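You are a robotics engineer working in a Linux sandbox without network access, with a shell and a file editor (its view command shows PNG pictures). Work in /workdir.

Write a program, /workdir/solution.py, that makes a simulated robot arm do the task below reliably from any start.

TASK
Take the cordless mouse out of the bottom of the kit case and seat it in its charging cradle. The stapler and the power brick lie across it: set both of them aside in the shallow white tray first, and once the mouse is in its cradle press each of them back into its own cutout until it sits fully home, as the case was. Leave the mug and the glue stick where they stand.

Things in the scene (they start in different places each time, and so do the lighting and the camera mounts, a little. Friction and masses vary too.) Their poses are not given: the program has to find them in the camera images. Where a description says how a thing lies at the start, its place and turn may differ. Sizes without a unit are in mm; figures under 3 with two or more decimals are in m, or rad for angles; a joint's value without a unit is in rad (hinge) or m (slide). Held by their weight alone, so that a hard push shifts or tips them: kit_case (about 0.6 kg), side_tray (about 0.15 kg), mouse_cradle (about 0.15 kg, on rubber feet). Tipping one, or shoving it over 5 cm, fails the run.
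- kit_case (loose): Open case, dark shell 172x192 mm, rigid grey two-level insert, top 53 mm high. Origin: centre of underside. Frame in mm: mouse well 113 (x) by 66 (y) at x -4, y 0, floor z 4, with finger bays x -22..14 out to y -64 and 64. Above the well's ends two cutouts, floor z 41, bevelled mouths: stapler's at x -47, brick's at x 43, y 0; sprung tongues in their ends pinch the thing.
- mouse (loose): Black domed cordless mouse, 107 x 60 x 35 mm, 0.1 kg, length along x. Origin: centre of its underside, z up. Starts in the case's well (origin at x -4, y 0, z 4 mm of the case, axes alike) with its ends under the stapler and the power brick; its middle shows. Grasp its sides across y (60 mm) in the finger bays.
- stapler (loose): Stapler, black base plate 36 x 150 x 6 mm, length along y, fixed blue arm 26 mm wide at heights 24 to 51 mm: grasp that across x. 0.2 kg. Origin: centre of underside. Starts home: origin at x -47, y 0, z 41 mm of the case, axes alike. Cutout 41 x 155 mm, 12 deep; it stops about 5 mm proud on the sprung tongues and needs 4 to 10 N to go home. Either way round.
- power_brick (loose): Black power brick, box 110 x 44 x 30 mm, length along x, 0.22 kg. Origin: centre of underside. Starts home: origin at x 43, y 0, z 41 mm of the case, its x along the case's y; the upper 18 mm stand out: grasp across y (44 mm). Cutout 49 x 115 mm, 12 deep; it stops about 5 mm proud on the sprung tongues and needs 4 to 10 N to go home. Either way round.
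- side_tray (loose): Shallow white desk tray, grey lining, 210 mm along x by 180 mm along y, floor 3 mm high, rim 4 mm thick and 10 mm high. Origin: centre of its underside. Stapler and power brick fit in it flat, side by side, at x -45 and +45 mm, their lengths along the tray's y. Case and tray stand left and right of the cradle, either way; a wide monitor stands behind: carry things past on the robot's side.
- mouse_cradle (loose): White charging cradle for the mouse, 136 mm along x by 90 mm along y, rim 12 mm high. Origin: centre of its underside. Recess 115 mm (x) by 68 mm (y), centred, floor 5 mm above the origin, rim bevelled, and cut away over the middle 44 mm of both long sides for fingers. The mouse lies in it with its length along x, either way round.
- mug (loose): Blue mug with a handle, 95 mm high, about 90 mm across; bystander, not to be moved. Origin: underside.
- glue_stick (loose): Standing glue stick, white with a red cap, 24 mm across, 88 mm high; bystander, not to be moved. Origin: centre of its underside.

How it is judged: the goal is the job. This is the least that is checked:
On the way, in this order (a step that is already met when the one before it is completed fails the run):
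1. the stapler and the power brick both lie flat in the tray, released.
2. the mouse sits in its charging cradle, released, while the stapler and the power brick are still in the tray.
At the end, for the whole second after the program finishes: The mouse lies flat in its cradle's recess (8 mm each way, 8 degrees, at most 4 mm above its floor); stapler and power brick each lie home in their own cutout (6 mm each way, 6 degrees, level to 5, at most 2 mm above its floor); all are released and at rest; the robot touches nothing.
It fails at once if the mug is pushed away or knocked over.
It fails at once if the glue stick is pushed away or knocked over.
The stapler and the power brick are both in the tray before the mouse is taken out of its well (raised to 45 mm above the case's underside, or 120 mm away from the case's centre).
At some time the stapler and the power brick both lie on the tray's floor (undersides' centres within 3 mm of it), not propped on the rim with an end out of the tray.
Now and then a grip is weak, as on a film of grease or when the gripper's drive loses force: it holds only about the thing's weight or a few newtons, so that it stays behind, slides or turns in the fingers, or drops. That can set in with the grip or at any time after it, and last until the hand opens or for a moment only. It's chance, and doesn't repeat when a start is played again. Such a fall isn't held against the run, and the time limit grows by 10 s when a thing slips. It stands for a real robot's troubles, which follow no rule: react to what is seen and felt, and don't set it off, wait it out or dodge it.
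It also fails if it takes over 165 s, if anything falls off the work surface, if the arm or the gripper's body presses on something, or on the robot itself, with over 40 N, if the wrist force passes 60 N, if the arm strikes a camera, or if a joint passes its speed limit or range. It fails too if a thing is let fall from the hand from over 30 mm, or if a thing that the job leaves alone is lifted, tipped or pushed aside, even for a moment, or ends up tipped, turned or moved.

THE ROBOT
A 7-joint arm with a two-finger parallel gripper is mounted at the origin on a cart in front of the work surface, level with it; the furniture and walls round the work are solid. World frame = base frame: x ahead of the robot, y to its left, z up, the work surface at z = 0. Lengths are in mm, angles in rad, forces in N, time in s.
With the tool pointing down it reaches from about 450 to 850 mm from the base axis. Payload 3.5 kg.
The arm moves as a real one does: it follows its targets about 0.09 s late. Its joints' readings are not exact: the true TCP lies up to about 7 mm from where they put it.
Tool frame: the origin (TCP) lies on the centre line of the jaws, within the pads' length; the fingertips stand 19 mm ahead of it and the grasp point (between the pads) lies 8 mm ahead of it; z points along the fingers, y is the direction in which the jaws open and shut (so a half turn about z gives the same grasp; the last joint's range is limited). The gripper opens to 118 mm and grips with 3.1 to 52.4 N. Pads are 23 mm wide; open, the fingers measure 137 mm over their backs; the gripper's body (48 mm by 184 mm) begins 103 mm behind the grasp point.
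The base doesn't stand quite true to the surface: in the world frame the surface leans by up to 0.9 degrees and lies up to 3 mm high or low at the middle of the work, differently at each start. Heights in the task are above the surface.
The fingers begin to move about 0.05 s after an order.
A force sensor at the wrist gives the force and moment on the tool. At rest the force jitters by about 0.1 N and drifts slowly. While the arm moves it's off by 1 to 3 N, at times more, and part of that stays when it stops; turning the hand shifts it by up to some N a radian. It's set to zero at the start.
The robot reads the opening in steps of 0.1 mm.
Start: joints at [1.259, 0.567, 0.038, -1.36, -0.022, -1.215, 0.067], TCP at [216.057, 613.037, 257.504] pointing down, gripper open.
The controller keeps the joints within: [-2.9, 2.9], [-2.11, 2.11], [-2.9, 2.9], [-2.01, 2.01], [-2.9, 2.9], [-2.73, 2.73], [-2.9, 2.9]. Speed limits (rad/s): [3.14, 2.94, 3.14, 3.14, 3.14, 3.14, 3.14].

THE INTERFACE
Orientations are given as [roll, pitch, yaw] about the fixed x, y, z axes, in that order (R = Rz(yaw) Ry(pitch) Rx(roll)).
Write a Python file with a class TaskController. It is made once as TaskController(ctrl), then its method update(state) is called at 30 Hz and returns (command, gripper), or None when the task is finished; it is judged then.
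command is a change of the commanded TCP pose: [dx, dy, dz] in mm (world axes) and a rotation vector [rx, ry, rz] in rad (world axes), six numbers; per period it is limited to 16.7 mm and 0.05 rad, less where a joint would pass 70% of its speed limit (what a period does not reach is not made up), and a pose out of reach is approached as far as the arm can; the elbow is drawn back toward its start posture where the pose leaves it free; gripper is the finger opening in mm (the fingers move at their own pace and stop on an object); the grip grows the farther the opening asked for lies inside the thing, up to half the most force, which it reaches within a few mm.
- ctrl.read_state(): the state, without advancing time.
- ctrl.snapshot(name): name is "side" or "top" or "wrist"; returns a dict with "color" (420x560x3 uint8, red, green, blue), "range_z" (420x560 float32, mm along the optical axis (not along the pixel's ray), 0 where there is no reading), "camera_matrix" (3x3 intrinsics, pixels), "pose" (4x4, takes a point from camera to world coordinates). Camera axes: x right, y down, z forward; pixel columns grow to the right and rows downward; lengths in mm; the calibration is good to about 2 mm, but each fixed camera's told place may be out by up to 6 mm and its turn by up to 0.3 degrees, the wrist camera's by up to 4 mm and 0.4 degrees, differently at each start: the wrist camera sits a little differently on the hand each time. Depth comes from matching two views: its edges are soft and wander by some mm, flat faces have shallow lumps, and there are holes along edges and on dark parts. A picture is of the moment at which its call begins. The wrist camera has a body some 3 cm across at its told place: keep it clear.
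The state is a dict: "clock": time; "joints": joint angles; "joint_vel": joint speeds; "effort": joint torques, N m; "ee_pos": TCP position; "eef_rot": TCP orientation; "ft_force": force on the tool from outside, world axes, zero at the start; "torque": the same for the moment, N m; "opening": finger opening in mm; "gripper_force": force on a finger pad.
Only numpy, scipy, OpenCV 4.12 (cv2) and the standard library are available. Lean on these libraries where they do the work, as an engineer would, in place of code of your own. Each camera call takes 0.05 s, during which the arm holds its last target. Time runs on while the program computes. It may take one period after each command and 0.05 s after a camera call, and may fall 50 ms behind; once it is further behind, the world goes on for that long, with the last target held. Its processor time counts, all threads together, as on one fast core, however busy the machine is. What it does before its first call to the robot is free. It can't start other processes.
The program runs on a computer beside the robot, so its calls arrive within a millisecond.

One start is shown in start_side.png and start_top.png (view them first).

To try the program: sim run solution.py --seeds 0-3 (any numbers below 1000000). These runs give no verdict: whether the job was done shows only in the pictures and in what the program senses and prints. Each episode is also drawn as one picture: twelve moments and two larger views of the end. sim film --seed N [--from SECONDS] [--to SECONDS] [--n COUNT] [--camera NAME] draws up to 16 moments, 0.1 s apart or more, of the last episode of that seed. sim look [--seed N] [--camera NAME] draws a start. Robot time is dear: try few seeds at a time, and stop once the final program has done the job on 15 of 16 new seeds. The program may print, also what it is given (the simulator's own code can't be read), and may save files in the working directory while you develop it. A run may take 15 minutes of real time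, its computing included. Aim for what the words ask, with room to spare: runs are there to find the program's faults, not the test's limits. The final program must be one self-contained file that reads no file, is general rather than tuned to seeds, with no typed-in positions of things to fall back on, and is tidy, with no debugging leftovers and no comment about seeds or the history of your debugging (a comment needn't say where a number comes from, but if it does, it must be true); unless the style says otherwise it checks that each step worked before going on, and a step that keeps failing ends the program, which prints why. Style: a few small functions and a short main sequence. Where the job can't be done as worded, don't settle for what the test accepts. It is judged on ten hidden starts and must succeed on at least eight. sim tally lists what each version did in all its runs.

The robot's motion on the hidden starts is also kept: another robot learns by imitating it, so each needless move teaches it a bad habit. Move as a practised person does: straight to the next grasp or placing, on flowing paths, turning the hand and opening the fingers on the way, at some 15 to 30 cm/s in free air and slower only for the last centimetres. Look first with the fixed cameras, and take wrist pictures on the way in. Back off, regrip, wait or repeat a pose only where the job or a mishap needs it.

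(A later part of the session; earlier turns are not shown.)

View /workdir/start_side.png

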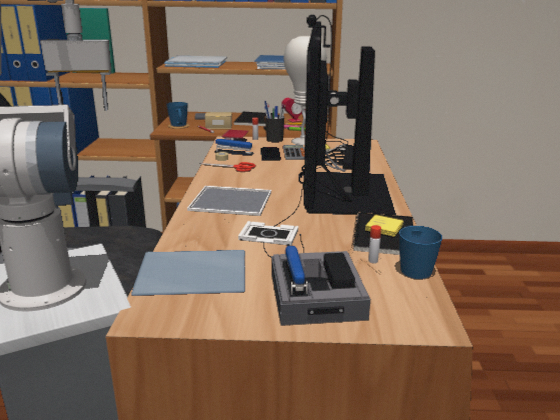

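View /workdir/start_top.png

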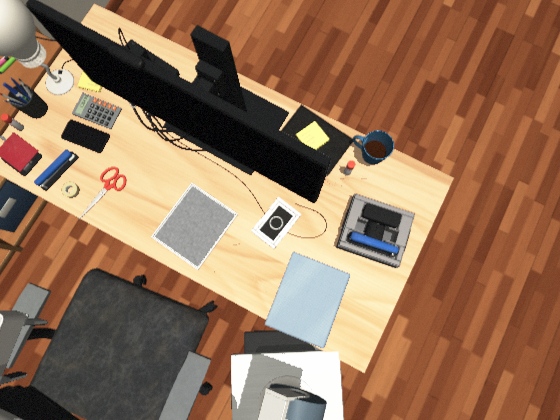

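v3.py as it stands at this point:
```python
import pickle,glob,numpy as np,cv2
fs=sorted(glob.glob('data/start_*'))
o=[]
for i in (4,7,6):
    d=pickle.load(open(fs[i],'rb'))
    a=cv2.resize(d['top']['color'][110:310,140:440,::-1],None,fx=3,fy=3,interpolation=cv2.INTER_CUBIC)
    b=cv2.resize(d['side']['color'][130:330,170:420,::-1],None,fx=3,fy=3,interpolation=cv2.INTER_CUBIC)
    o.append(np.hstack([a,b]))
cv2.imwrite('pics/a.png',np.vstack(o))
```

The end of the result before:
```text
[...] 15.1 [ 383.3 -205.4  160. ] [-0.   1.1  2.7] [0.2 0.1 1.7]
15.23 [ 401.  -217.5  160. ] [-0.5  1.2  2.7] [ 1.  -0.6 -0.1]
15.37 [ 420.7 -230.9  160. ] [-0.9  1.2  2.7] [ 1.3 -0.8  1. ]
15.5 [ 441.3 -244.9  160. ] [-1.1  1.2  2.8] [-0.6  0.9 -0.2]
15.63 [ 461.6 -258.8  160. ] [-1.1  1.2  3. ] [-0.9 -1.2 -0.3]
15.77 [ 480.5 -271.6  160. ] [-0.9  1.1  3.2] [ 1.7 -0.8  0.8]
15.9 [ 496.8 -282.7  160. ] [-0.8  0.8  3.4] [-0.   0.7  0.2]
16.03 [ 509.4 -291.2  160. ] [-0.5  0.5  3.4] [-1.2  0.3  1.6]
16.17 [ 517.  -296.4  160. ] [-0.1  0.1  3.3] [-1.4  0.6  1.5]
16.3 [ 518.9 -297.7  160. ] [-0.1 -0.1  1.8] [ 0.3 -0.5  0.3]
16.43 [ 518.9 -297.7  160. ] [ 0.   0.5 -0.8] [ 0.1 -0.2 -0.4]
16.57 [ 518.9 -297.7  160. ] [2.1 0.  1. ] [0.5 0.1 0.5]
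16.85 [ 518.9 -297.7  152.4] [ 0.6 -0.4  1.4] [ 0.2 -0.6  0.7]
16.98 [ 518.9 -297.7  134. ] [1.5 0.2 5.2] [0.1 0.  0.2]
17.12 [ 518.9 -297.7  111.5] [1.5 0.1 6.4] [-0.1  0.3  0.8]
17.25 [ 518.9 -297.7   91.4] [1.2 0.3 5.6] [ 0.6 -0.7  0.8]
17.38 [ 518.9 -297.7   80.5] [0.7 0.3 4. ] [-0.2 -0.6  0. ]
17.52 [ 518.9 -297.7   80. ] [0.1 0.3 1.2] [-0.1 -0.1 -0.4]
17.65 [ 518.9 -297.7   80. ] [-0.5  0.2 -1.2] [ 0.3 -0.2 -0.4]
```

```bash
cd /workdir; cat > solution.py <<'E'
"""Unpack the kit case, seat the mouse in its cradle and pack the case again.

Lengths are in mm and angles in rad; poses are 4x4 matrices. The motions are
generators that yield one command per control period.
"""
from collections import deque
from dataclasses import dataclass

import cv2
import numpy as np
from scipy.optimize import least_squares
from scipy.spatial.transform import Rotation
from scipy.special import expit

cv2.setNumThreads(1)
inv, norm, deg = np.linalg.inv, np.linalg.norm, np.radians


# ---------------------------------------------------------------- geometry

def pose(x=0., y=0., z=0., roll=0., pitch=0., yaw=0.):
    T = np.eye(4)
    T[:3, :3] = Rotation.from_euler("xyz", [roll, pitch, yaw]).as_matrix()
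    T[:3, 3] = x, y, z
    return T


def apply(T, points):
    return points @ T[:3, :3].T + T[:3, 3]


def raised(T, height):
    return pose(z=height) @ T


def heading(T):
    return np.arctan2(T[1, 0], T[0, 0])


def slope(T):
    return np.arccos(np.clip(T[2, 2], -1, 1))


def box_distance(points, half):
    """Signed distance to a centred box or rectangle."""
    q = np.abs(points) - half
    return norm(np.maximum(q, 0), axis=-1) + np.minimum(q.max(-1), 0)


def lattice(*axes):
    return np.stack(np.meshgrid(*axes, indexing="ij"), -1).reshape(-1, len(axes)).astype(float)


# ---------------------------------------------------------------- the job

HOLDERS = {"case": (172, 192, 53), "tray": (210, 180, 10), "cradle": (136, 90, 12)}


@dataclass(eq=False)
class Thing:
    """A thing to move. Its frame is at the centre of its underside, x along its length."""
    name: str
    size: tuple        # length, width where it is gripped, height
    grip_height: float
    top: tuple         # its top as a rounded box: pose, half sizes, edge radius
    top_depth: float   # how far down from the top that box is true to the thing
    seats: dict        # holder -> its pose there
    holder: str = "case"
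    local: np.ndarray = None   # last known pose in the holder

    def outline(self):
        length, width, height = self.size
        return lattice(np.linspace(-.5, .5, 5) * length, (-width / 2, width / 2), (0, height))


def make_things():
    across = np.pi / 2
    stapler = Thing("stapler", (150, 26, 51), 33, (pose(2, 0, 29, pitch=.038), (71, 12.5, 20), 7), 7,
                    {"case": pose(-47, 0, 41, yaw=across), "tray": pose(-55, 0, 3, yaw=across)})
    brick = Thing("power brick", (110, 44, 30), 26, (pose(z=15), (55, 22, 15), 3), 5,
                  {"case": pose(43, 0, 41, yaw=across), "tray": pose(28, 0, 3, yaw=across)})
    mouse = Thing("mouse", (107, 60, 35), 16, (pose(z=0), (53.5, 30, 35), 28), 16,
                  {"case": pose(-4, 0, 4), "cradle": pose(z=5)})
    for thing in (stapler, brick, mouse):
        thing.local = thing.seats["case"]
    return stapler, brick, mouse


class Mishap(Exception):
    """A step went wrong and may be tried again."""


class Failure(Exception):
    """The job cannot go on."""


# ---------------------------------------------------------------- perception

class View:
    """A snapshot as flat arrays of rays, points and colours."""

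    def __init__(self, shot, camera=None, step=2):
        self.camera = shot["pose"] if camera is None else camera
        self.shot, K = shot, shot["camera_matrix"]
        depth = shot["range_z"][::step, ::step]
        v, u = np.mgrid[:420:step, :560:step]
        rays = np.stack([(u - K[0, 2]) / K[0, 0], (v - K[1, 2]) / K[1, 1], np.ones(u.shape)], -1)
        self.shape = depth.shape
        self.rays = rays.reshape(-1, 3) @ self.camera[:3, :3].T
        self.points = self.camera[:3, 3] + self.rays * depth.reshape(-1, 1)
        self.valid = depth.ravel() > 0
        self.color = shot["color"][::step, ::step].reshape(-1, 3).astype(np.float32)
        self.hidden = np.zeros(depth.size, bool)

    def grown(self, mask, pixels):
        kernel = np.ones((2 * pixels + 1,) * 2, np.uint8)
        return cv2.dilate(mask.reshape(self.shape).astype(np.uint8), kernel).ravel() > 0

    def hide_fingers(self, tool, opening):
        x, y, z = apply(inv(tool), self.points).T
        fingers = (abs(x) < 16) & (z < 22) & (abs(abs(y) - opening / 2 - 6) < 8)
        self.hidden = self.grown(self.valid & (fingers | (z < -60)), 3)
        self.valid &= ~self.hidden


def warmth(color):
    """High on the wooden desk; low on grey, white and black things, lit or shaded."""
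    return (color[..., 0] - color[..., 2]) / (color[..., 0] + color[..., 2] + 60)


def fit_desk(points, guess):
    """The desk's plane, as `guess` lifted and tilted onto the points that lie near it."""
    local = apply(inv(guess), points)
    A, c = np.c_[local[:, :2], np.ones(len(local))], np.zeros(3)
    for tolerance in (20, 8, 4, 2.5):
        near = abs(local[:, 2] - A @ c) < tolerance
        if near.sum() < 100:
            return guess
        c = np.linalg.lstsq(A[near], local[near, 2], rcond=None)[0]
    return guess @ pose(z=c[2], roll=c[1], pitch=-c[0])


CELL = 4
MAP = np.mgrid[100:900:CELL, -700:700:CELL].astype(float)


def template(reach, background, *rectangles):
    """A square map patch with (centre x, length, width, value) rectangles painted on it."""
    n = reach // CELL * 2 + 1
    x, y = np.mgrid[:n * CELL, :n * CELL] + .5 - n * CELL / 2
    patch = np.full(x.shape, background, np.float32)
    for centre, length, width, value in rectangles:
        patch[(abs(x - centre) < length / 2) & (abs(y) < width / 2)] = value
    return cv2.resize(patch, (n, n), interpolation=cv2.INTER_AREA)


TEMPLATES = {
    "case": {"height": template(132, 0, (0, 172, 192, 53), (-4, 36, 128, 25),
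                                (-47, 26, 140, 92), (43, 44, 110, 71))},
    "tray": {"warmth": template(140, 1, (0, 210, 180, 0)),
             "blue": template(140, .65, (0, 210, 180, 1), (0, 200, 170, .65))},
    "cradle": {"warmth": template(84, 1, (0, 136, 90, 0)),
               "blue": template(84, .65, (0, 136, 90, 1), (0, 92, 52, .2))},
}


def map_desk(view):
    """The desk's plane, and maps of it from straight above, from a fixed camera."""
    points = view.points[view.valid]
    points = points[(norm(points[:, :2], axis=1) < 900) & (points[:, 0] > 150)]
    desk = fit_desk(points[::7], np.eye(4))
    cells = np.stack([*MAP, np.full(MAP[0].shape, 6.)], -1)
    pixels = apply(inv(view.camera) @ desk, cells) @ view.shot["camera_matrix"].T
    pixels = (pixels[..., :2] / pixels[..., 2:]).astype(np.float32)
    color = cv2.remap(cv2.GaussianBlur(view.shot["color"], (0, 0), .5), pixels, None,
                      cv2.INTER_LINEAR).astype(np.float32)
    local = apply(inv(desk), points)
    index = np.round((local[:, :2] - MAP[:, 0, 0]) / CELL).astype(int)
    keep = (local[:, 2] < 130) & ((index >= 0) & (index < MAP[0].shape)).all(1)
    height = np.zeros(MAP[0].shape, np.float32)
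    np.maximum.at(height, tuple(index[keep].T), local[keep, 2])
    # The ripple keeps the normalised correlation defined where a map is blank.
    ripple = (np.indices(height.shape).sum(0) % 2).astype(np.float32)
    return desk, {"height": height + ripple, "blue": color[..., 2] + ripple,
                  "warmth": np.clip(warmth(color), .02, .1) + ripple / 1000}


def find_holder(name, desk, maps):
    """(score, pose) of the best match of a holder's template, at any place and turn."""
    best = (-1, None)
    for turn in range(-90, 270 if name == "case" else 90, 6):
        score = 0
        for layer, patch in TEMPLATES[name].items():
            middle = len(patch) // 2
            M = cv2.getRotationMatrix2D((middle, middle), turn, 1)
            turned = cv2.warpAffine(patch, M, patch.shape, borderMode=cv2.BORDER_REPLICATE)
            score += cv2.matchTemplate(maps[layer], turned, cv2.TM_CCOEFF_NORMED)
        _, peak, _, (column, row) = cv2.minMaxLoc(score / len(TEMPLATES[name]))
        if peak > best[0]:
            best = peak, desk @ pose(*MAP[:, row + middle, column + middle], yaw=deg(turn))
    return best


def find_monitor(view):
    """The monitor's panel as a box: its pose (x away from the robot, y left) and half sizes."""
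    points = view.points[view.valid & (view.color.max(1) < 110)]
    points = points[(points[:, 0] > 450) & (norm(points[:, :2], axis=1) < 1000) & (points[:, 2] > 60)]
    band = points[(points[:, 2] > 150) & (points[:, 2] < 400), :2].astype(np.float32)
    if len(band) < 300:
        raise Failure("the monitor is not in the top picture")
    dx, dy, x, y = cv2.fitLine(band, cv2.DIST_L1, 0, .01, .001).ravel()
    face = pose(x, y, yaw=np.arctan(-dx / dy))
    local = apply(inv(face), points)
    low, high = np.percentile(local[abs(local[:, 0]) < 8, 1:], [.3, 99.7], axis=0)
    return face @ pose(25, *(low + high) / 2), np.r_[25, (high - low) / 2]


def camera_offset(view, tool, opening):
    """How far the wrist camera's points are off, in the tool frame, judged by the open fingers."""
    points = apply(inv(tool), view.points[view.valid])
    offsets = []
    for side in (1, -1):
        finger = points[(abs(points[:, 0]) < 30) & (abs(points[:, 2] + 30) < 35) & (points[:, 1] * side > 40)]
        x, y, z = finger.T
        pad = np.median(y[(abs(x) < 5) & (z > -30)])
        behind = (y - pad) * side
        flank = np.median(x[(abs(behind - 5) < 1.5) & (x > 0) & (z > -30)])
        face = (abs(x - flank + 10) < 5) & (abs(behind) < 5)
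        pad_end = np.sort(z[face])[np.sum(behind[face] > 1.3)]
        offsets.append([flank - 10.7, pad - side * opening / 2, pad_end + 43])
    return np.mean(offsets, axis=0)


def fit_holder(view, name, guess):
    """Refine a holder's pose: the desk's plane from depth, then its silhouette against the wood."""
    length, width, height = HOLDERS[name]
    half, warm = np.array([length, width]) / 2, warmth(view.color)
    T = fit_desk(view.points[view.valid & (warm > .06)][::9], guess)
    local, eye = apply(inv(T), view.points), apply(inv(T), view.camera[:3, 3])
    seen = ~(view.hidden | view.grown(view.valid & (local[:, 2] > height + 8), 2))
    rays = view.rays[seen] @ T[:3, :3]
    hits = np.stack([eye[:2] + rays[:, :2] / rays[:, 2:] * (z - eye[2]) for z in (0, height)])
    warm = warm[seen]

    def distance(p, hits):
        c, s = np.cos(p[2] / 100), np.sin(p[2] / 100)
        return box_distance((hits - p[:2]) @ [[c, -s], [s, c]], half).min(0)

    p = np.zeros(3)
    start = distance(p, hits)
    near = abs(start) < 32
    hits, warm, start = hits[:, near], warm[near], start[near]
    if np.sum(start < -8) < 100:
        raise Mishap(f"the {name} is not in view")
    wood = np.clip((warm - np.median(warm[start < -8]) - .02) / .05, 0, 1)
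    for blur in (7, 2, .7):
        edge = np.flatnonzero(abs(distance(p, hits)) < 4 * blur)
        edge = edge[::len(edge) // 1200 + 1]
        edge_hits, edge_wood = hits[:, edge], wood[edge]
        fit = least_squares(lambda q: expit(distance(q + p, edge_hits) / blur) - edge_wood,
                            np.zeros(3), method="lm", xtol=.02, max_nfev=32)
        p += fit.x
    if np.mean(abs(fit.fun)) > .33:
        raise Mishap(f"the {name} is not where it was expected")
    return T @ pose(p[0], p[1], yaw=p[2] / 100)


def fit_thing(view, thing, guess, frame=None, free=range(6)):
    """Refine a thing's pose on its top surface; None if too little of that surface is there.

    Only the `free` ones of x, y, z, roll, pitch, yaw about `frame` may change.
    """
    top, half, radius = thing.top
    half, free = np.array(half, float), list(free)
    frame = guess @ top @ pose(z=half[2]) if frame is None else frame
    to_top = inv(guess @ top) @ frame
    points = apply(inv(frame), view.points[view.valid & (view.color[:, 0] < 120)])
    points = points[box_distance(apply(to_top, points), half) < 30]

    def change(p):
        full, T = np.zeros(6), np.eye(4)
        full[free] = p
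        T[:3, :3], T[:3, 3] = cv2.Rodrigues(full[3:] / 50)[0], full[:3]
        return T

    def distance(local):
        return box_distance(local, half - radius) - radius

    p = np.zeros(len(free))
    for reach, below in ((12, 4), (5, 0), (2.5, 0)):
        local = apply(to_top @ change(p), points)
        near = points[(distance(local) < reach) & (local[:, 2] > half[2] - thing.top_depth - below)]
        if len(near) < 150:
            return None
        near = near[::len(near) // 900 + 1]
        p = least_squares(lambda q: np.r_[np.arcsinh(distance(apply(to_top @ change(q), near))), .05 * q],
                          p, method="lm", xtol=.01, max_nfev=8 * len(p)).x
    local = apply(to_top @ change(p), points)
    on_top = local[(abs(distance(local)) < 1.5) & (local[:, 2] > half[2] - thing.top_depth)]
    covered = len(np.unique(np.floor(on_top[:, :2] / 4) @ [1000, 1])) * 16 / (4 * half[0] * half[1])
    return frame @ inv(change(p)) @ inv(frame) @ guess if covered > .3 else None


# ---------------------------------------------------------------- keeping clear of the monitor

GRASP_POINT = pose(z=8)
FLIP = pose(roll=np.pi)
HALF_TURN = pose(yaw=np.pi)
# Spheres (x, y, z, radius) in the tool frame: gripper body, fingers, camera, wrist.
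HAND = np.vstack([lattice((-24, 24), np.linspace(-92, 92, 9), (-95, -140, -180), [0]),
                  lattice([0], (-45, 45), (10, -20, -50, -80), [12]),
                  [[78, -6, -166, 22]],
                  lattice([0], [0], (-210, -250, -290, -320), [31])])
WRIST, MOTOR_LENGTH = np.array([0, 0, -320.]), 108
LEVER = 250   # mm of travel that a radian of turning counts for


def to_vector(tool):
    return np.r_[tool[:3, 3], LEVER * Rotation.from_matrix((tool @ FLIP)[:3, :3]).as_euler("xyz")]


def to_pose(vector):
    return pose(*vector[:3], *vector[3:] / LEVER) @ FLIP


def arm_spheres(tool, load=None):
    """Spheres round the hand, the points it carries and the motor left of the wrist."""
    wrist = apply(tool, WRIST)
    ahead = pose(yaw=np.arctan2(wrist[1], wrist[0]) - .15)[:3, 0]
    left = np.cross(ahead, tool[:3, 2])
    motor = [wrist + MOTOR_LENGTH * left / norm(left) + s * ahead for s in (35, 0, -35, -70, -105)]
    points = np.vstack([motor, apply(tool, np.zeros((0, 3)) if load is None else load)])
    return np.vstack([np.c_[apply(tool, HAND[:, :3]), HAND[:, 3]], np.c_[points, np.zeros(len(points))]])


class Monitor:
    def __init__(self, frame, half):
        self.frame, self.half = frame, half

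    def gap(self, spheres):
        return (box_distance(apply(inv(self.frame), spheres[..., :3]), self.half) - spheres[..., 3]).min(-1)

    def clearance(self, tool, load=None):
        return self.gap(arm_spheres(tool, load))

    def is_natural(self, tool):
        """Whether the hand faces the monitor or the left, which keeps its last joint in range."""
        return -np.pi / 4 <= heading(inv(self.frame) @ tool) < 3 * np.pi / 4

    def route(self, start, goal, load=None):
        """Path vectors like a taut band that keeps off the monitor and off the robot's base."""
        a, b = to_vector(start), to_vector(goal)
        t = np.linspace(0, 1, 17)[:, None]
        line = a + (b - a) * np.where(np.arange(6) < 2, t, t * t * (3 - 2 * t))
        spheres = np.array([arm_spheres(to_pose(v), load) for v in line])
        ends, length = self.gap(spheres)[[0, -1]], norm(b[:2] - a[:2])
        margin = np.minimum(30, np.minimum(ends[0] + .15 * length * t, ends[1] + .15 * length * (1 - t)))
        away, inner = self.frame[:2, :2] @ [-.85, -.5], min(460, norm(a[:2]), norm(b[:2]))
        band = line[:, :2].copy()
        for _ in range(60):
            band[1:-1] = (band[:-2] + band[2:]) / 2 * .8 + band[1:-1] * .2
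            band *= np.maximum(1, inner / norm(band, axis=1, keepdims=True))
            shift = np.pad(band - line[:, :2], ((0, 0), (0, 2)))
            band += away * np.clip(margin - self.gap(spheres + shift[:, None])[:, None], 0, 40)
        return np.c_[band, line[:, 2:]]


# ---------------------------------------------------------------- the arm

DT, LAG, ACCELERATION = 1 / 30, .09, 1100
FAST, BRISK, SLOW = 280, 150, 70


class Arm:
    def __init__(self, ctrl):
        self.ctrl = ctrl
        self.sense(ctrl.read_state())
        self.target, self.velocity = to_vector(self.tool), np.zeros(6)
        self.history = deque([(self.clock, self.target)], maxlen=12)
        self.finger_target = self.opening
        self.grip_width = None
        shot = ctrl.snapshot("wrist")
        self.told_mount = inv(self.tool) @ shot["pose"]
        offset = camera_offset(View(shot, step=1), self.tool, self.opening)
        if not norm(offset) < 12:
            raise Failure("the wrist camera does not see the fingers where they should be")
        self.mount = pose(*-offset) @ self.told_mount

    def sense(self, state):
        self.clock, self.tool = state["clock"], pose(*state["ee_pos"], *state["eef_rot"])
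        self.force, self.opening = np.array(state["ft_force"]), state["opening"]
        self.grip_force = state["gripper_force"]

    def look(self):
        """A wrist view, and the tool's pose at its moment."""
        shot = self.ctrl.snapshot("wrist")
        tool = shot["pose"] @ inv(self.told_mount)
        view = View(shot, tool @ self.mount)
        view.hide_fingers(tool, self.opening)
        self.velocity *= .6
        return view, tool

    def step(self, change, trim=True):
        """One period. When slow and free, the gap between target and arm is trimmed out."""
        old, self.target = self.target, self.target + change
        self.velocity = change / DT
        sent = self.target
        if trim and norm(self.velocity) < BRISK + 1:
            times, targets = zip(*self.history)
            due = np.array([np.interp(self.clock - LAG, times, row) for row in np.transpose(targets)])
            sent = sent + np.clip(.1 * (due - to_vector(self.tool)), -1, 1) * [1, 1, .3, .5, .5, .5]
        self.history.append((self.clock + DT / 2, self.target))
        turn = Rotation.from_matrix(to_pose(sent)[:3, :3] @ to_pose(old)[:3, :3].T)
        yield np.r_[sent[:3] - old[:3], turn.as_rotvec()]
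        if self.grip_width and self.opening < self.grip_width - 6:
            raise Mishap("it slipped out of the fingers")

    def follow(self, path, speed, end_speed=0, blend=0, guard=None):
        """Flow along path vectors. With `blend` it returns that far from the end, still moving."""
        path, rest = list(path), self.force.copy()
        while True:
            while len(path) > 1 and norm(path[0] - self.target) < max(4, .13 * norm(self.velocity)):
                path.pop(0)
            gap = path[0] - self.target
            remaining = norm(gap) + norm(np.diff(path, axis=0), axis=1).sum()
            if remaining <= max(blend, .05):
                return
            allowed = np.sqrt(end_speed ** 2 + 1.2 * ACCELERATION * (remaining - blend))
            change = gap / norm(gap) * min(speed, allowed, remaining / DT) - self.velocity
            change *= min(1, ACCELERATION * DT * (1 if remaining > 4 else 3) / max(norm(change), 1e-9))
            yield from self.step((self.velocity + change) * DT)
            if guard and norm(self.force - rest) > guard:
                self.velocity *= 0
                raise Mishap("the hand met something on its way")

    def move(self, tool, speed, **options):
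        yield from self.follow([to_vector(tool)], speed, **options)

    def hold(self, seconds, until=lambda: False):
        for _ in range(round(seconds / DT)):
            if until():
                return
            yield from self.step(np.zeros(6), trim=False)

    def press(self, force, depth, turn=np.zeros(6)):
        """Sink by up to `depth` until the push is `force`, giving way sideways. True if it got there."""
        rest, floor, steady = self.force.copy(), self.target[2] - depth, 0
        for _ in range(120):
            felt = self.force - rest
            steady = steady + 1 if felt[2] > .85 * force else 0
            if steady >= (4 if force > 8 else 2) or self.target[2] < floor:
                break
            sideways = felt[:2] * max(0, 1 - .8 / max(norm(felt[:2]), 1e-9))
            down = 1. if felt[2] < 1.5 else np.clip(.035 * (force - felt[2]), -.5, .5)
            yield from self.step(np.r_[np.clip(.04 * sideways, -.4, .4), -down, 0, 0, 0], trim=norm(felt) < 1.5)
        return steady > 0

    def close(self, width):
        self.finger_target = max(width - 16, 0)
        yield from self.hold(.8, until=lambda: self.grip_force > 20)
        yield from self.hold(.07)
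        if abs(self.opening - width) > 7 or self.grip_force < 12:
            raise Mishap(f"poor grip: {self.opening:.0f} mm wide at {self.grip_force:.0f} N")
        self.grip_width = self.opening

    def open(self, width):
        self.grip_width, self.finger_target = None, width
        yield from self.hold(.8, until=lambda: self.opening > width - 8)


# ---------------------------------------------------------------- the task

MARGIN = 12   # least gap to the monitor at a grasp or a placing
TRIES = 4


class TaskController:
    def __init__(self, ctrl):
        self.ctrl, self.arm, self.script = ctrl, None, self.run()

    def update(self, state):
        if self.arm:
            self.arm.sense(state)
        try:
            return next(self.script), self.arm.finger_target
        except StopIteration:
            print("done")
        except Failure as failure:
            print("stopped:", failure)
        return None

    def run(self):
        self.arm = Arm(self.ctrl)
        self.survey()
        stapler, brick, mouse = make_things()
        for thing, holder in ((stapler, "tray"), (brick, "tray"), (mouse, "cradle"),
                              (brick, "case"), (stapler, "case")):
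            yield from self.transfer(thing, holder)
        yield from self.arm.move(raised(to_pose(self.arm.target), 20), BRISK)
        yield from self.arm.hold(.2)

    def survey(self):
        """Find the holders and the monitor with the fixed cameras."""
        top, side = (View(self.ctrl.snapshot(name), step=1) for name in ("top", "side"))
        self.monitor = Monitor(*find_monitor(top))
        maps = map_desk(top)
        found = {name: find_holder(name, *maps) for name in HOLDERS}
        if found["cradle"][0] < .7:   # the monitor can hide it from above
            found["cradle"] = max(found["cradle"], find_holder("cradle", *map_desk(side)), key=lambda f: f[0])
        self.holders, self.refined = {}, False
        for name, (score, T) in found.items():
            if score < .4:
                raise Failure(f"the {name} was not found")
            backwards = name != "case" and T[:3, 0] @ self.monitor.frame[:3, 0] < 0
            self.holders[name] = T @ HALF_TURN if backwards else T

    def refine(self, view, name):
        """Measure a holder anew. The first time, that also shows how far the top camera is off."""
        T = fit_holder(view, name, self.holders[name])
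        if not self.refined:
            shift, self.refined = pose(*(T - self.holders[name])[:3, 3]), True
            self.monitor.frame = shift @ self.monitor.frame
            self.holders = {other: shift @ old for other, old in self.holders.items()}
        self.holders[name] = T

    def where(self, thing):
        return self.holders[thing.holder] @ thing.local

    def observe(self, thing):
        """Measure a thing and its holder with the wrist camera."""
        view, _ = self.arm.look()
        self.refine(view, thing.holder)
        if thing.name == "mouse":
            return
        T = fit_thing(view, thing, self.where(thing))
        if T is None:
            raise Failure(f"the {thing.name} is not where it was expected")
        thing.local = inv(self.holders[thing.holder]) @ T

    def placing(self, thing, holder, grasp):
        """The tool's pose for seating a thing that is held as `grasp` (tool in the thing's frame)."""
        seat = self.holders[holder] @ thing.seats[holder]
        return seat @ grasp if self.monitor.is_natural(seat @ grasp) else seat @ HALF_TURN @ grasp

    def extra_lean(self, tool, load):
        """How much further the hand must lean back about its jaws to clear the monitor."""
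        leans = deg(np.arange(0, 33, 2))
        gaps = [self.monitor.clearance(leaned(tool, lean), load) for lean in leans]
        return leans[np.argmax(np.minimum(gaps, MARGIN))]

    def choose_grasp(self, thing, holder):
        """The plainest grasp that clears the monitor where it is made and where it ends."""
        T, (length, width, _) = self.where(thing), thing.size
        if thing.name == "mouse":
            options = [(0, width, lean, roll) for roll in (0, 2, -2, 4, -4, 6, -6) for lean in (0, 4, 8)]
        else:
            options = [(0, width, lean, 0) for lean in (0, 4, 8, 12, 16)]
        if thing.name == "power brick":
            options += [(90, length, lean, 0) for lean in (0, 4, 8, 12, 16)]
        best = -np.inf, None
        for turn, span, lean, roll in options:
            turn = deg(turn) + (0 if self.monitor.is_natural(T @ pose(yaw=deg(turn))) else np.pi)
            ahead = 22 * np.tan(deg(lean)) if thing.name == "mouse" else 0
            grasp = (pose(z=thing.grip_height + 11 * np.sin(deg(lean)), yaw=turn)
                     @ pose(ahead, pitch=-deg(lean), roll=deg(roll)) @ FLIP @ inv(GRASP_POINT))
            gap = self.monitor.clearance(T @ grasp)
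            end = self.monitor.clearance(self.placing(thing, holder, grasp))
            gap = min(gap, end if holder != "cradle" or lean < 8 else np.inf)
            if gap > best[0]:
                best = gap, (grasp, span)
            if gap >= MARGIN:
                break
        if best[0] < 3:
            raise Failure(f"the {thing.name} is too close to the monitor")
        return best[1]

    def hover(self, tool, height, load=None):
        """A pose above `tool`, drawn back where the monitor overhangs the way in."""
        back = -pose(yaw=heading(tool))[:3, 0]
        needed = min(MARGIN, self.monitor.clearance(tool, load)) - 2
        for distance in range(0, 130, 10):
            way = [pose(*back * distance * t) @ raised(tool, 12 + (height - 12) * t) for t in (.33, .66, 1)]
            if all(self.monitor.clearance(T, load) >= needed for T in way):
                return way[-1]
        return raised(tool, height)

    def travel(self, goal, load=None, start=None):
        arm = self.arm
        path = self.monitor.route(to_pose(arm.target) if start is None else start, goal, load)
        yield from arm.follow(path, FAST, end_speed=100, blend=12, guard=18)

    def transfer(self, thing, holder):
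        arm = self.arm
        height = 68 if thing.name == "mouse" else 50
        grasp, span = self.choose_grasp(thing, holder)
        opening = min(span + 22, 118)
        arm.finger_target = opening
        yield from self.travel(self.hover(self.where(thing) @ grasp, height))
        self.observe(thing)
        tool = self.where(thing) @ grasp
        yield from arm.move(raised(tool, height - 22), BRISK, end_speed=100, blend=4)
        yield from arm.move(tool, 100, guard=8)
        yield from arm.hold(.1)
        yield from arm.close(span)
        grasp = inv(self.where(thing)) @ arm.tool
        load = apply(inv(grasp), thing.outline())
        yield from arm.move(raised(tool, 10), SLOW, end_speed=SLOW, blend=2)
        yield from arm.move(raised(tool, height), BRISK, end_speed=BRISK, blend=12)
        end = self.placing(thing, holder, grasp)
        lean = self.extra_lean(end, load)
        yield from self.travel(self.hover(leaned(end, lean), height, load), load, raised(tool, height))
        view, at = arm.look()
        self.refine(view, holder)
        if thing.name != "mouse":
            T = fit_thing(view, thing, at @ inv(grasp), at, (0, 2, 4))
            grasp = inv(T) @ at
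        end = self.placing(thing, holder, grasp)
        lean = self.extra_lean(end, load)
        end = leaned(end, lean)
        drop = 53 * np.sin(lean)
        yield from arm.move(raised(end, 22 + drop), BRISK, end_speed=SLOW, blend=4)
        yield from arm.move(raised(end, drop + (13 if holder == "case" else 5)), SLOW, end_speed=30, blend=1)
        yield from arm.press(18 if holder == "case" else 7 if lean else 3, 25 + drop)
        yield from arm.open(opening)
        thing.holder, thing.local = holder, thing.seats[holder]
        yield from arm.move(raised(end, 14), BRISK, end_speed=BRISK, blend=4)
        yield from arm.move(self.hover(end, height), BRISK, end_speed=100, blend=10)
        self.observe(thing)


def leaned(tool, angle):
    """The tool leaned back about the axis on which its jaws pinch."""
    return tool @ GRASP_POINT @ pose(pitch=angle) @ inv(GRASP_POINT)
E
cat > t1.py <<'E'
import pickle,glob,time,numpy as np
from solution import *
np.set_printoptions(precision=1,suppress=True,linewidth=200)
D=pose(yaw=deg(30))
for f in sorted(glob.glob('data/start_*')):
    d=pickle.load(open(f,'rb'));t=time.process_time()
    top,side=View(d['top'],step=1),View(d['side'],step=1);M,h=find_monitor(top)
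    mt,ms=map_desk(top),map_desk(side)
    a,b,c,e=find_holder('cradle',*mt),find_holder('cradle',*ms),find_holder('case',*mt),find_holder('tray',*mt)
    tool=pose(*d['st']['ee_pos'],*d['st']['eef_rot'])
    off=camera_offset(View(d['wrist'],step=1),tool,d['st']['opening'])
    print('mon',apply(D@M,-h),round(np.degrees(heading(D@M)),1),2*h[2:],'cr %.2f %.2f'%(a[0],b[0]),(D@a[1])[:2,3],(D@(b[1]-a[1]))[:2,3],'%.0f'%np.degrees(heading(a[1])-heading(b[1])),'case %.2f tray %.2f'%(c[0],e[0]),off,'%.2f'%(time.process_time()-t))
E
python3 t1.py
```

```text
mon [547.9 194.7  70.1] -1.9 [447.2] cr 0.88 0.75 [347.7 357.8] [-5.5  1.5] -0 case 0.90 tray 0.62 [-3.   3.  -0.4] 1.29
mon [539.7 204.9  75.7] -2.1 [427.] cr 0.92 0.83 [443.8 279.3] [ 9.5 -8.4] -0 case 0.84 tray 0.53 [-1.1 -0.4 -2.2] 1.05
mon [549.5 196.8  71.1] -2.4 [440.3] cr 0.89 0.77 [369.8 287.4] [-5.5  1.5] -0 case 0.91 tray 0.70 [-1.8  3.4 -2.6] 1.12
mon [541.4 189.   98.6] -2.0 [414.1] cr 0.90 0.76 [464.1 268. ] [-0.6  8.9] 0 case 0.87 tray 0.63 [ 0.4  2.3 -3. ] 1.19
mon [544.4 192.6  84.2] -2.3 [421.7] cr 0.70 0.83 [513.5 222.6] [-1.5 -5.5] -0 case 0.86 tray 0.59 [3.1 3.2 0.1] 1.08
mon [539.2 199.7  85.1] -2.3 [419.6] cr 0.87 0.78 [466.5 287.8] [ 5.5 -1.5] 0 case 0.91 tray 0.63 [1.1 2.4 1.6] 0.99
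mon [546.2 196.6  87.4] -2.0 [425.5] cr 0.77 0.78 [458.7 269.5] [-0.5  8.9] 0 case 0.93 tray 0.60 [ 0.2  3.3 -4.7] 1.15
mon [545.3 193.3  96.7] -1.8 [417.] cr 0.72 0.78 [528.9 203.8] [-8.9 -0.5] -0 case 0.86 tray 0.66 [-0.1  1.2 -2.4] 1.04
mon [545.2 199.6  82.6] -2.3 [427.8] cr 0.78 0.71 [431.  373.5] [-5.5  1.5] 0 case 0.90 tray 0.76 [-1.9 -0.3  0.3] 1.15
mon [550.5 205.7  87.6] -2.1 [414.7] cr 0.82 0.66 [393.3 254.8] [-12.4  -2.5] 0 case 0.91 tray 0.61 [ 0.4  3.9 -2.6] 1.00
mon [544.5 196.1  84. ] -2.3 [422.1] cr 0.86 0.67 [431.5 244.5] [ 4.  -6.9] -0 case 0.92 tray 0.60 [-0.7  1.  -2.2] 1.20
mon [535.2 193.6  95.9] -2.1 [407.4] cr 0.91 0.79 [394.1 301.4] [3.5 2. ] 0 case 0.91 tray 0.66 [-2.8  3.3 -0.2] 1.26
mon [537.1 204.  101. ] -1.8 [407.] cr 0.92 0.84 [399.9 323.3] [-1.5 -5.5] 0 case 0.88 tray 0.69 [-1.2  2.9 -2.5] 1.15
mon [539.1 200.3 103.7] -2.2 [404.4] cr 0.60 0.76 [533.3 220.2] [-5.4  1.5] -0 case 0.94 tray 0.56 [ 1.1  2.  -3.2] 1.11
mon [540.9 148.9  73. ] -1.9 [438.4] cr 0.75 0.83 [402.5 310.9] [-2.   3.5] -0 case 0.90 tray 0.72 [ 0.7 -1.4 -4.1] 1.03
mon [548.4 202.5  84.5] -2.0 [428.] cr 0.78 0.83 [498.7 200.2] [-5.  -7.5] 0 case 0.94 tray 0.61 [ 0.2  4.3 -3.2] 0.99
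mon [538.6 196.2  92.5] -2.1 [418.8] cr 0.58 0.84 [531.5 191.4] [ 4.  -6.9] 0 case 0.94 tray 0.69 [ 2.5  1.5 -3.8] 1.16
mon [542.2 204.   90.8] -2.1 [418.8] cr 0.58 0.84 [537.7 236.6] [-1.5 -5.5] -6 case 0.92 tray 0.70 [-0.8  0.1 -0.8] 1.00
mon [541.7 200.6  94.7] -2.0 [411.6] cr 0.92 0.80 [403.2 357.5] [-4.9 -7.5] -0 case 0.88 tray 0.66 [-2.1  2.7 -4.3] 1.10
mon [542.4 196.1  94.8] -2.1 [414.4] cr 0.89 0.82 [464.2 268. ] [1.5 5.5] 0 case 0.91 tray 0.60 [-1.5  1.6 -3.9] 1.03
mon [540.9 194.5 101.8] -2.2 [405.8] cr 0.65 0.82 [518.4 230. ] [-2.   3.4] 0 case 0.86 tray 0.76 [ 0.7  2.3 -3.5] 1.07
mon [546.3 205.6  70.7] -2.2 [443.3] cr 0.77 0.82 [332.1 288.7] [ -3. -11.] 0 case 0.91 tray 0.62 [ 1.6  2.4 -2.7] 1.11
mon [544.2 196.7  86.6] -2.2 [420.8] cr 0.92 0.74 [457.9 342.9] [-3.5 -2. ] 0 case 0.92 tray 0.71 [-0.7  2.7 -0.6] 1.04
mon [539.4 101.   70.6] -2.3 [440.7] cr 0.89 0.79 [317.6 321.9] [-8.4 -9.5] -0 case 0.90 tray 0.73 [-0.5  2.6 -4.8] 1.18
mon [532.9 195.9  99. ] -2.1 [418.1] cr 0.57 0.82 [526.4 216.2] [12.9 -6.4] 0 case 0.84 tray 0.52 [ 3.6 -0.8 -0.2] 1.26
mon [536.7 199.6  88.1] -2.1 [415.9] cr 0.59 0.83 [531.9 214.7] [ 5.5 -1.5] 0 case 0.93 tray 0.73 [-3.   1.3 -2.4] 1.09
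mon [546.  194.7 101.6] -1.8 [413.] cr 0.89 0.82 [477.8 220.4] [-0.  0.] -0 case 0.93 tray 0.61 [ 0.7  4.7 -0.3] 1.04
mon [543.  201.3  83.4] -1.7 [417.6] cr 0.72 0.71 [455.4 235.2] [-0.5  8.9] 0 case 0.90 tray 0.57 [-1.4 -0.4 -1.8] 1.12
mon [537.  201.4 101.5] -1.8 [413.8] cr 0.92 0.81 [403.4 325.3] [ 2.  -3.4] -0 case 0.90 tray 0.62 [2.3 0.5 0. ] 1.10
mon [540.3 202.8  87.4] -1.7 [406.6] cr 0.79 0.72 [355.6 256.1] [3.5 2. ] 0 case 0.93 tray 0.71 [-2.1  2.6 -3.3] 1.16
mon [536.1 191.9 100.4] -1.9 [402.1] cr 0.73 0.70 [388.3 247.3] [ 2.9 10.9] -0 case 0.92 tray 0.72 [-1.9  2.3  0.6] 1.09
mon [546.1 197.9 110.4] -2.1 [405.3] cr 0.91 0.80 [402.4 310.8] [ -6.4 -12.9] -0 case 0.91 tray 0.61 [ 2.6  4.9 -2.9] 1.04
mon [536.1 204.8 106.6] -2.0 [414.] cr 0.64 0.78 [505.5 236.4] [10.9 -2.9] -0 case 0.90 tray 0.51 [ 0.5  1.7 -3. ] 1.08
mon [543.7 199.7  83.1] -2.4 [424.1] cr 0.88 0.82 [495.8 189.2] [-1.5 -5.5] 0 case 0.87 tray 0.60 [ 3.7  2.3 -0.6] 1.09
mon [543.1 195.9  87.5] -2.1 [426.5] cr 0.43 0.79 [633.4  47. ] [-89.6 179.2] 84 case 0.85 tray 0.60 [-1.9  3.   0.7] 1.11
mon [544.1 192.4  92.5] -2.0 [412.5] cr 0.75 0.79 [361.  374.7] [ 2.9 10.9] -0 case 0.88 tray 0.68 [-2.2  0.9 -1.2] 1.08
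mon [537.5  60.9  65.7] -1.9 [443.3] cr 0.74 0.80 [337.2 263.9] [1.5 5.5] -0 case 0.90 tray 0.66 [0.9 3.7 0.5] 1.07
mon [546.5 207.1  91.9] -1.9 [408.6] cr 0.78 0.78 [506.6 218.6] [-4.   6.9] 6 case 0.89 tray 0.74 [-0.6  1.1  1. ] 1.01
mon [539.3 202.   90.3] -2.2 [420.4] cr 0.76 0.70 [454.7 276.4] [  6.  -10.4] -0 case 0.89 tray 0.72 [-1.9  2.9 -2.4] 1.19
mon [543.7 191.7 104.8] -2.0 [413.2] cr 0.87 0.73 [441.9 250.5] [0. 0.] -6 case 0.87 tray 0.69 [ 1.8  3.8 -1.8] 1.14
```

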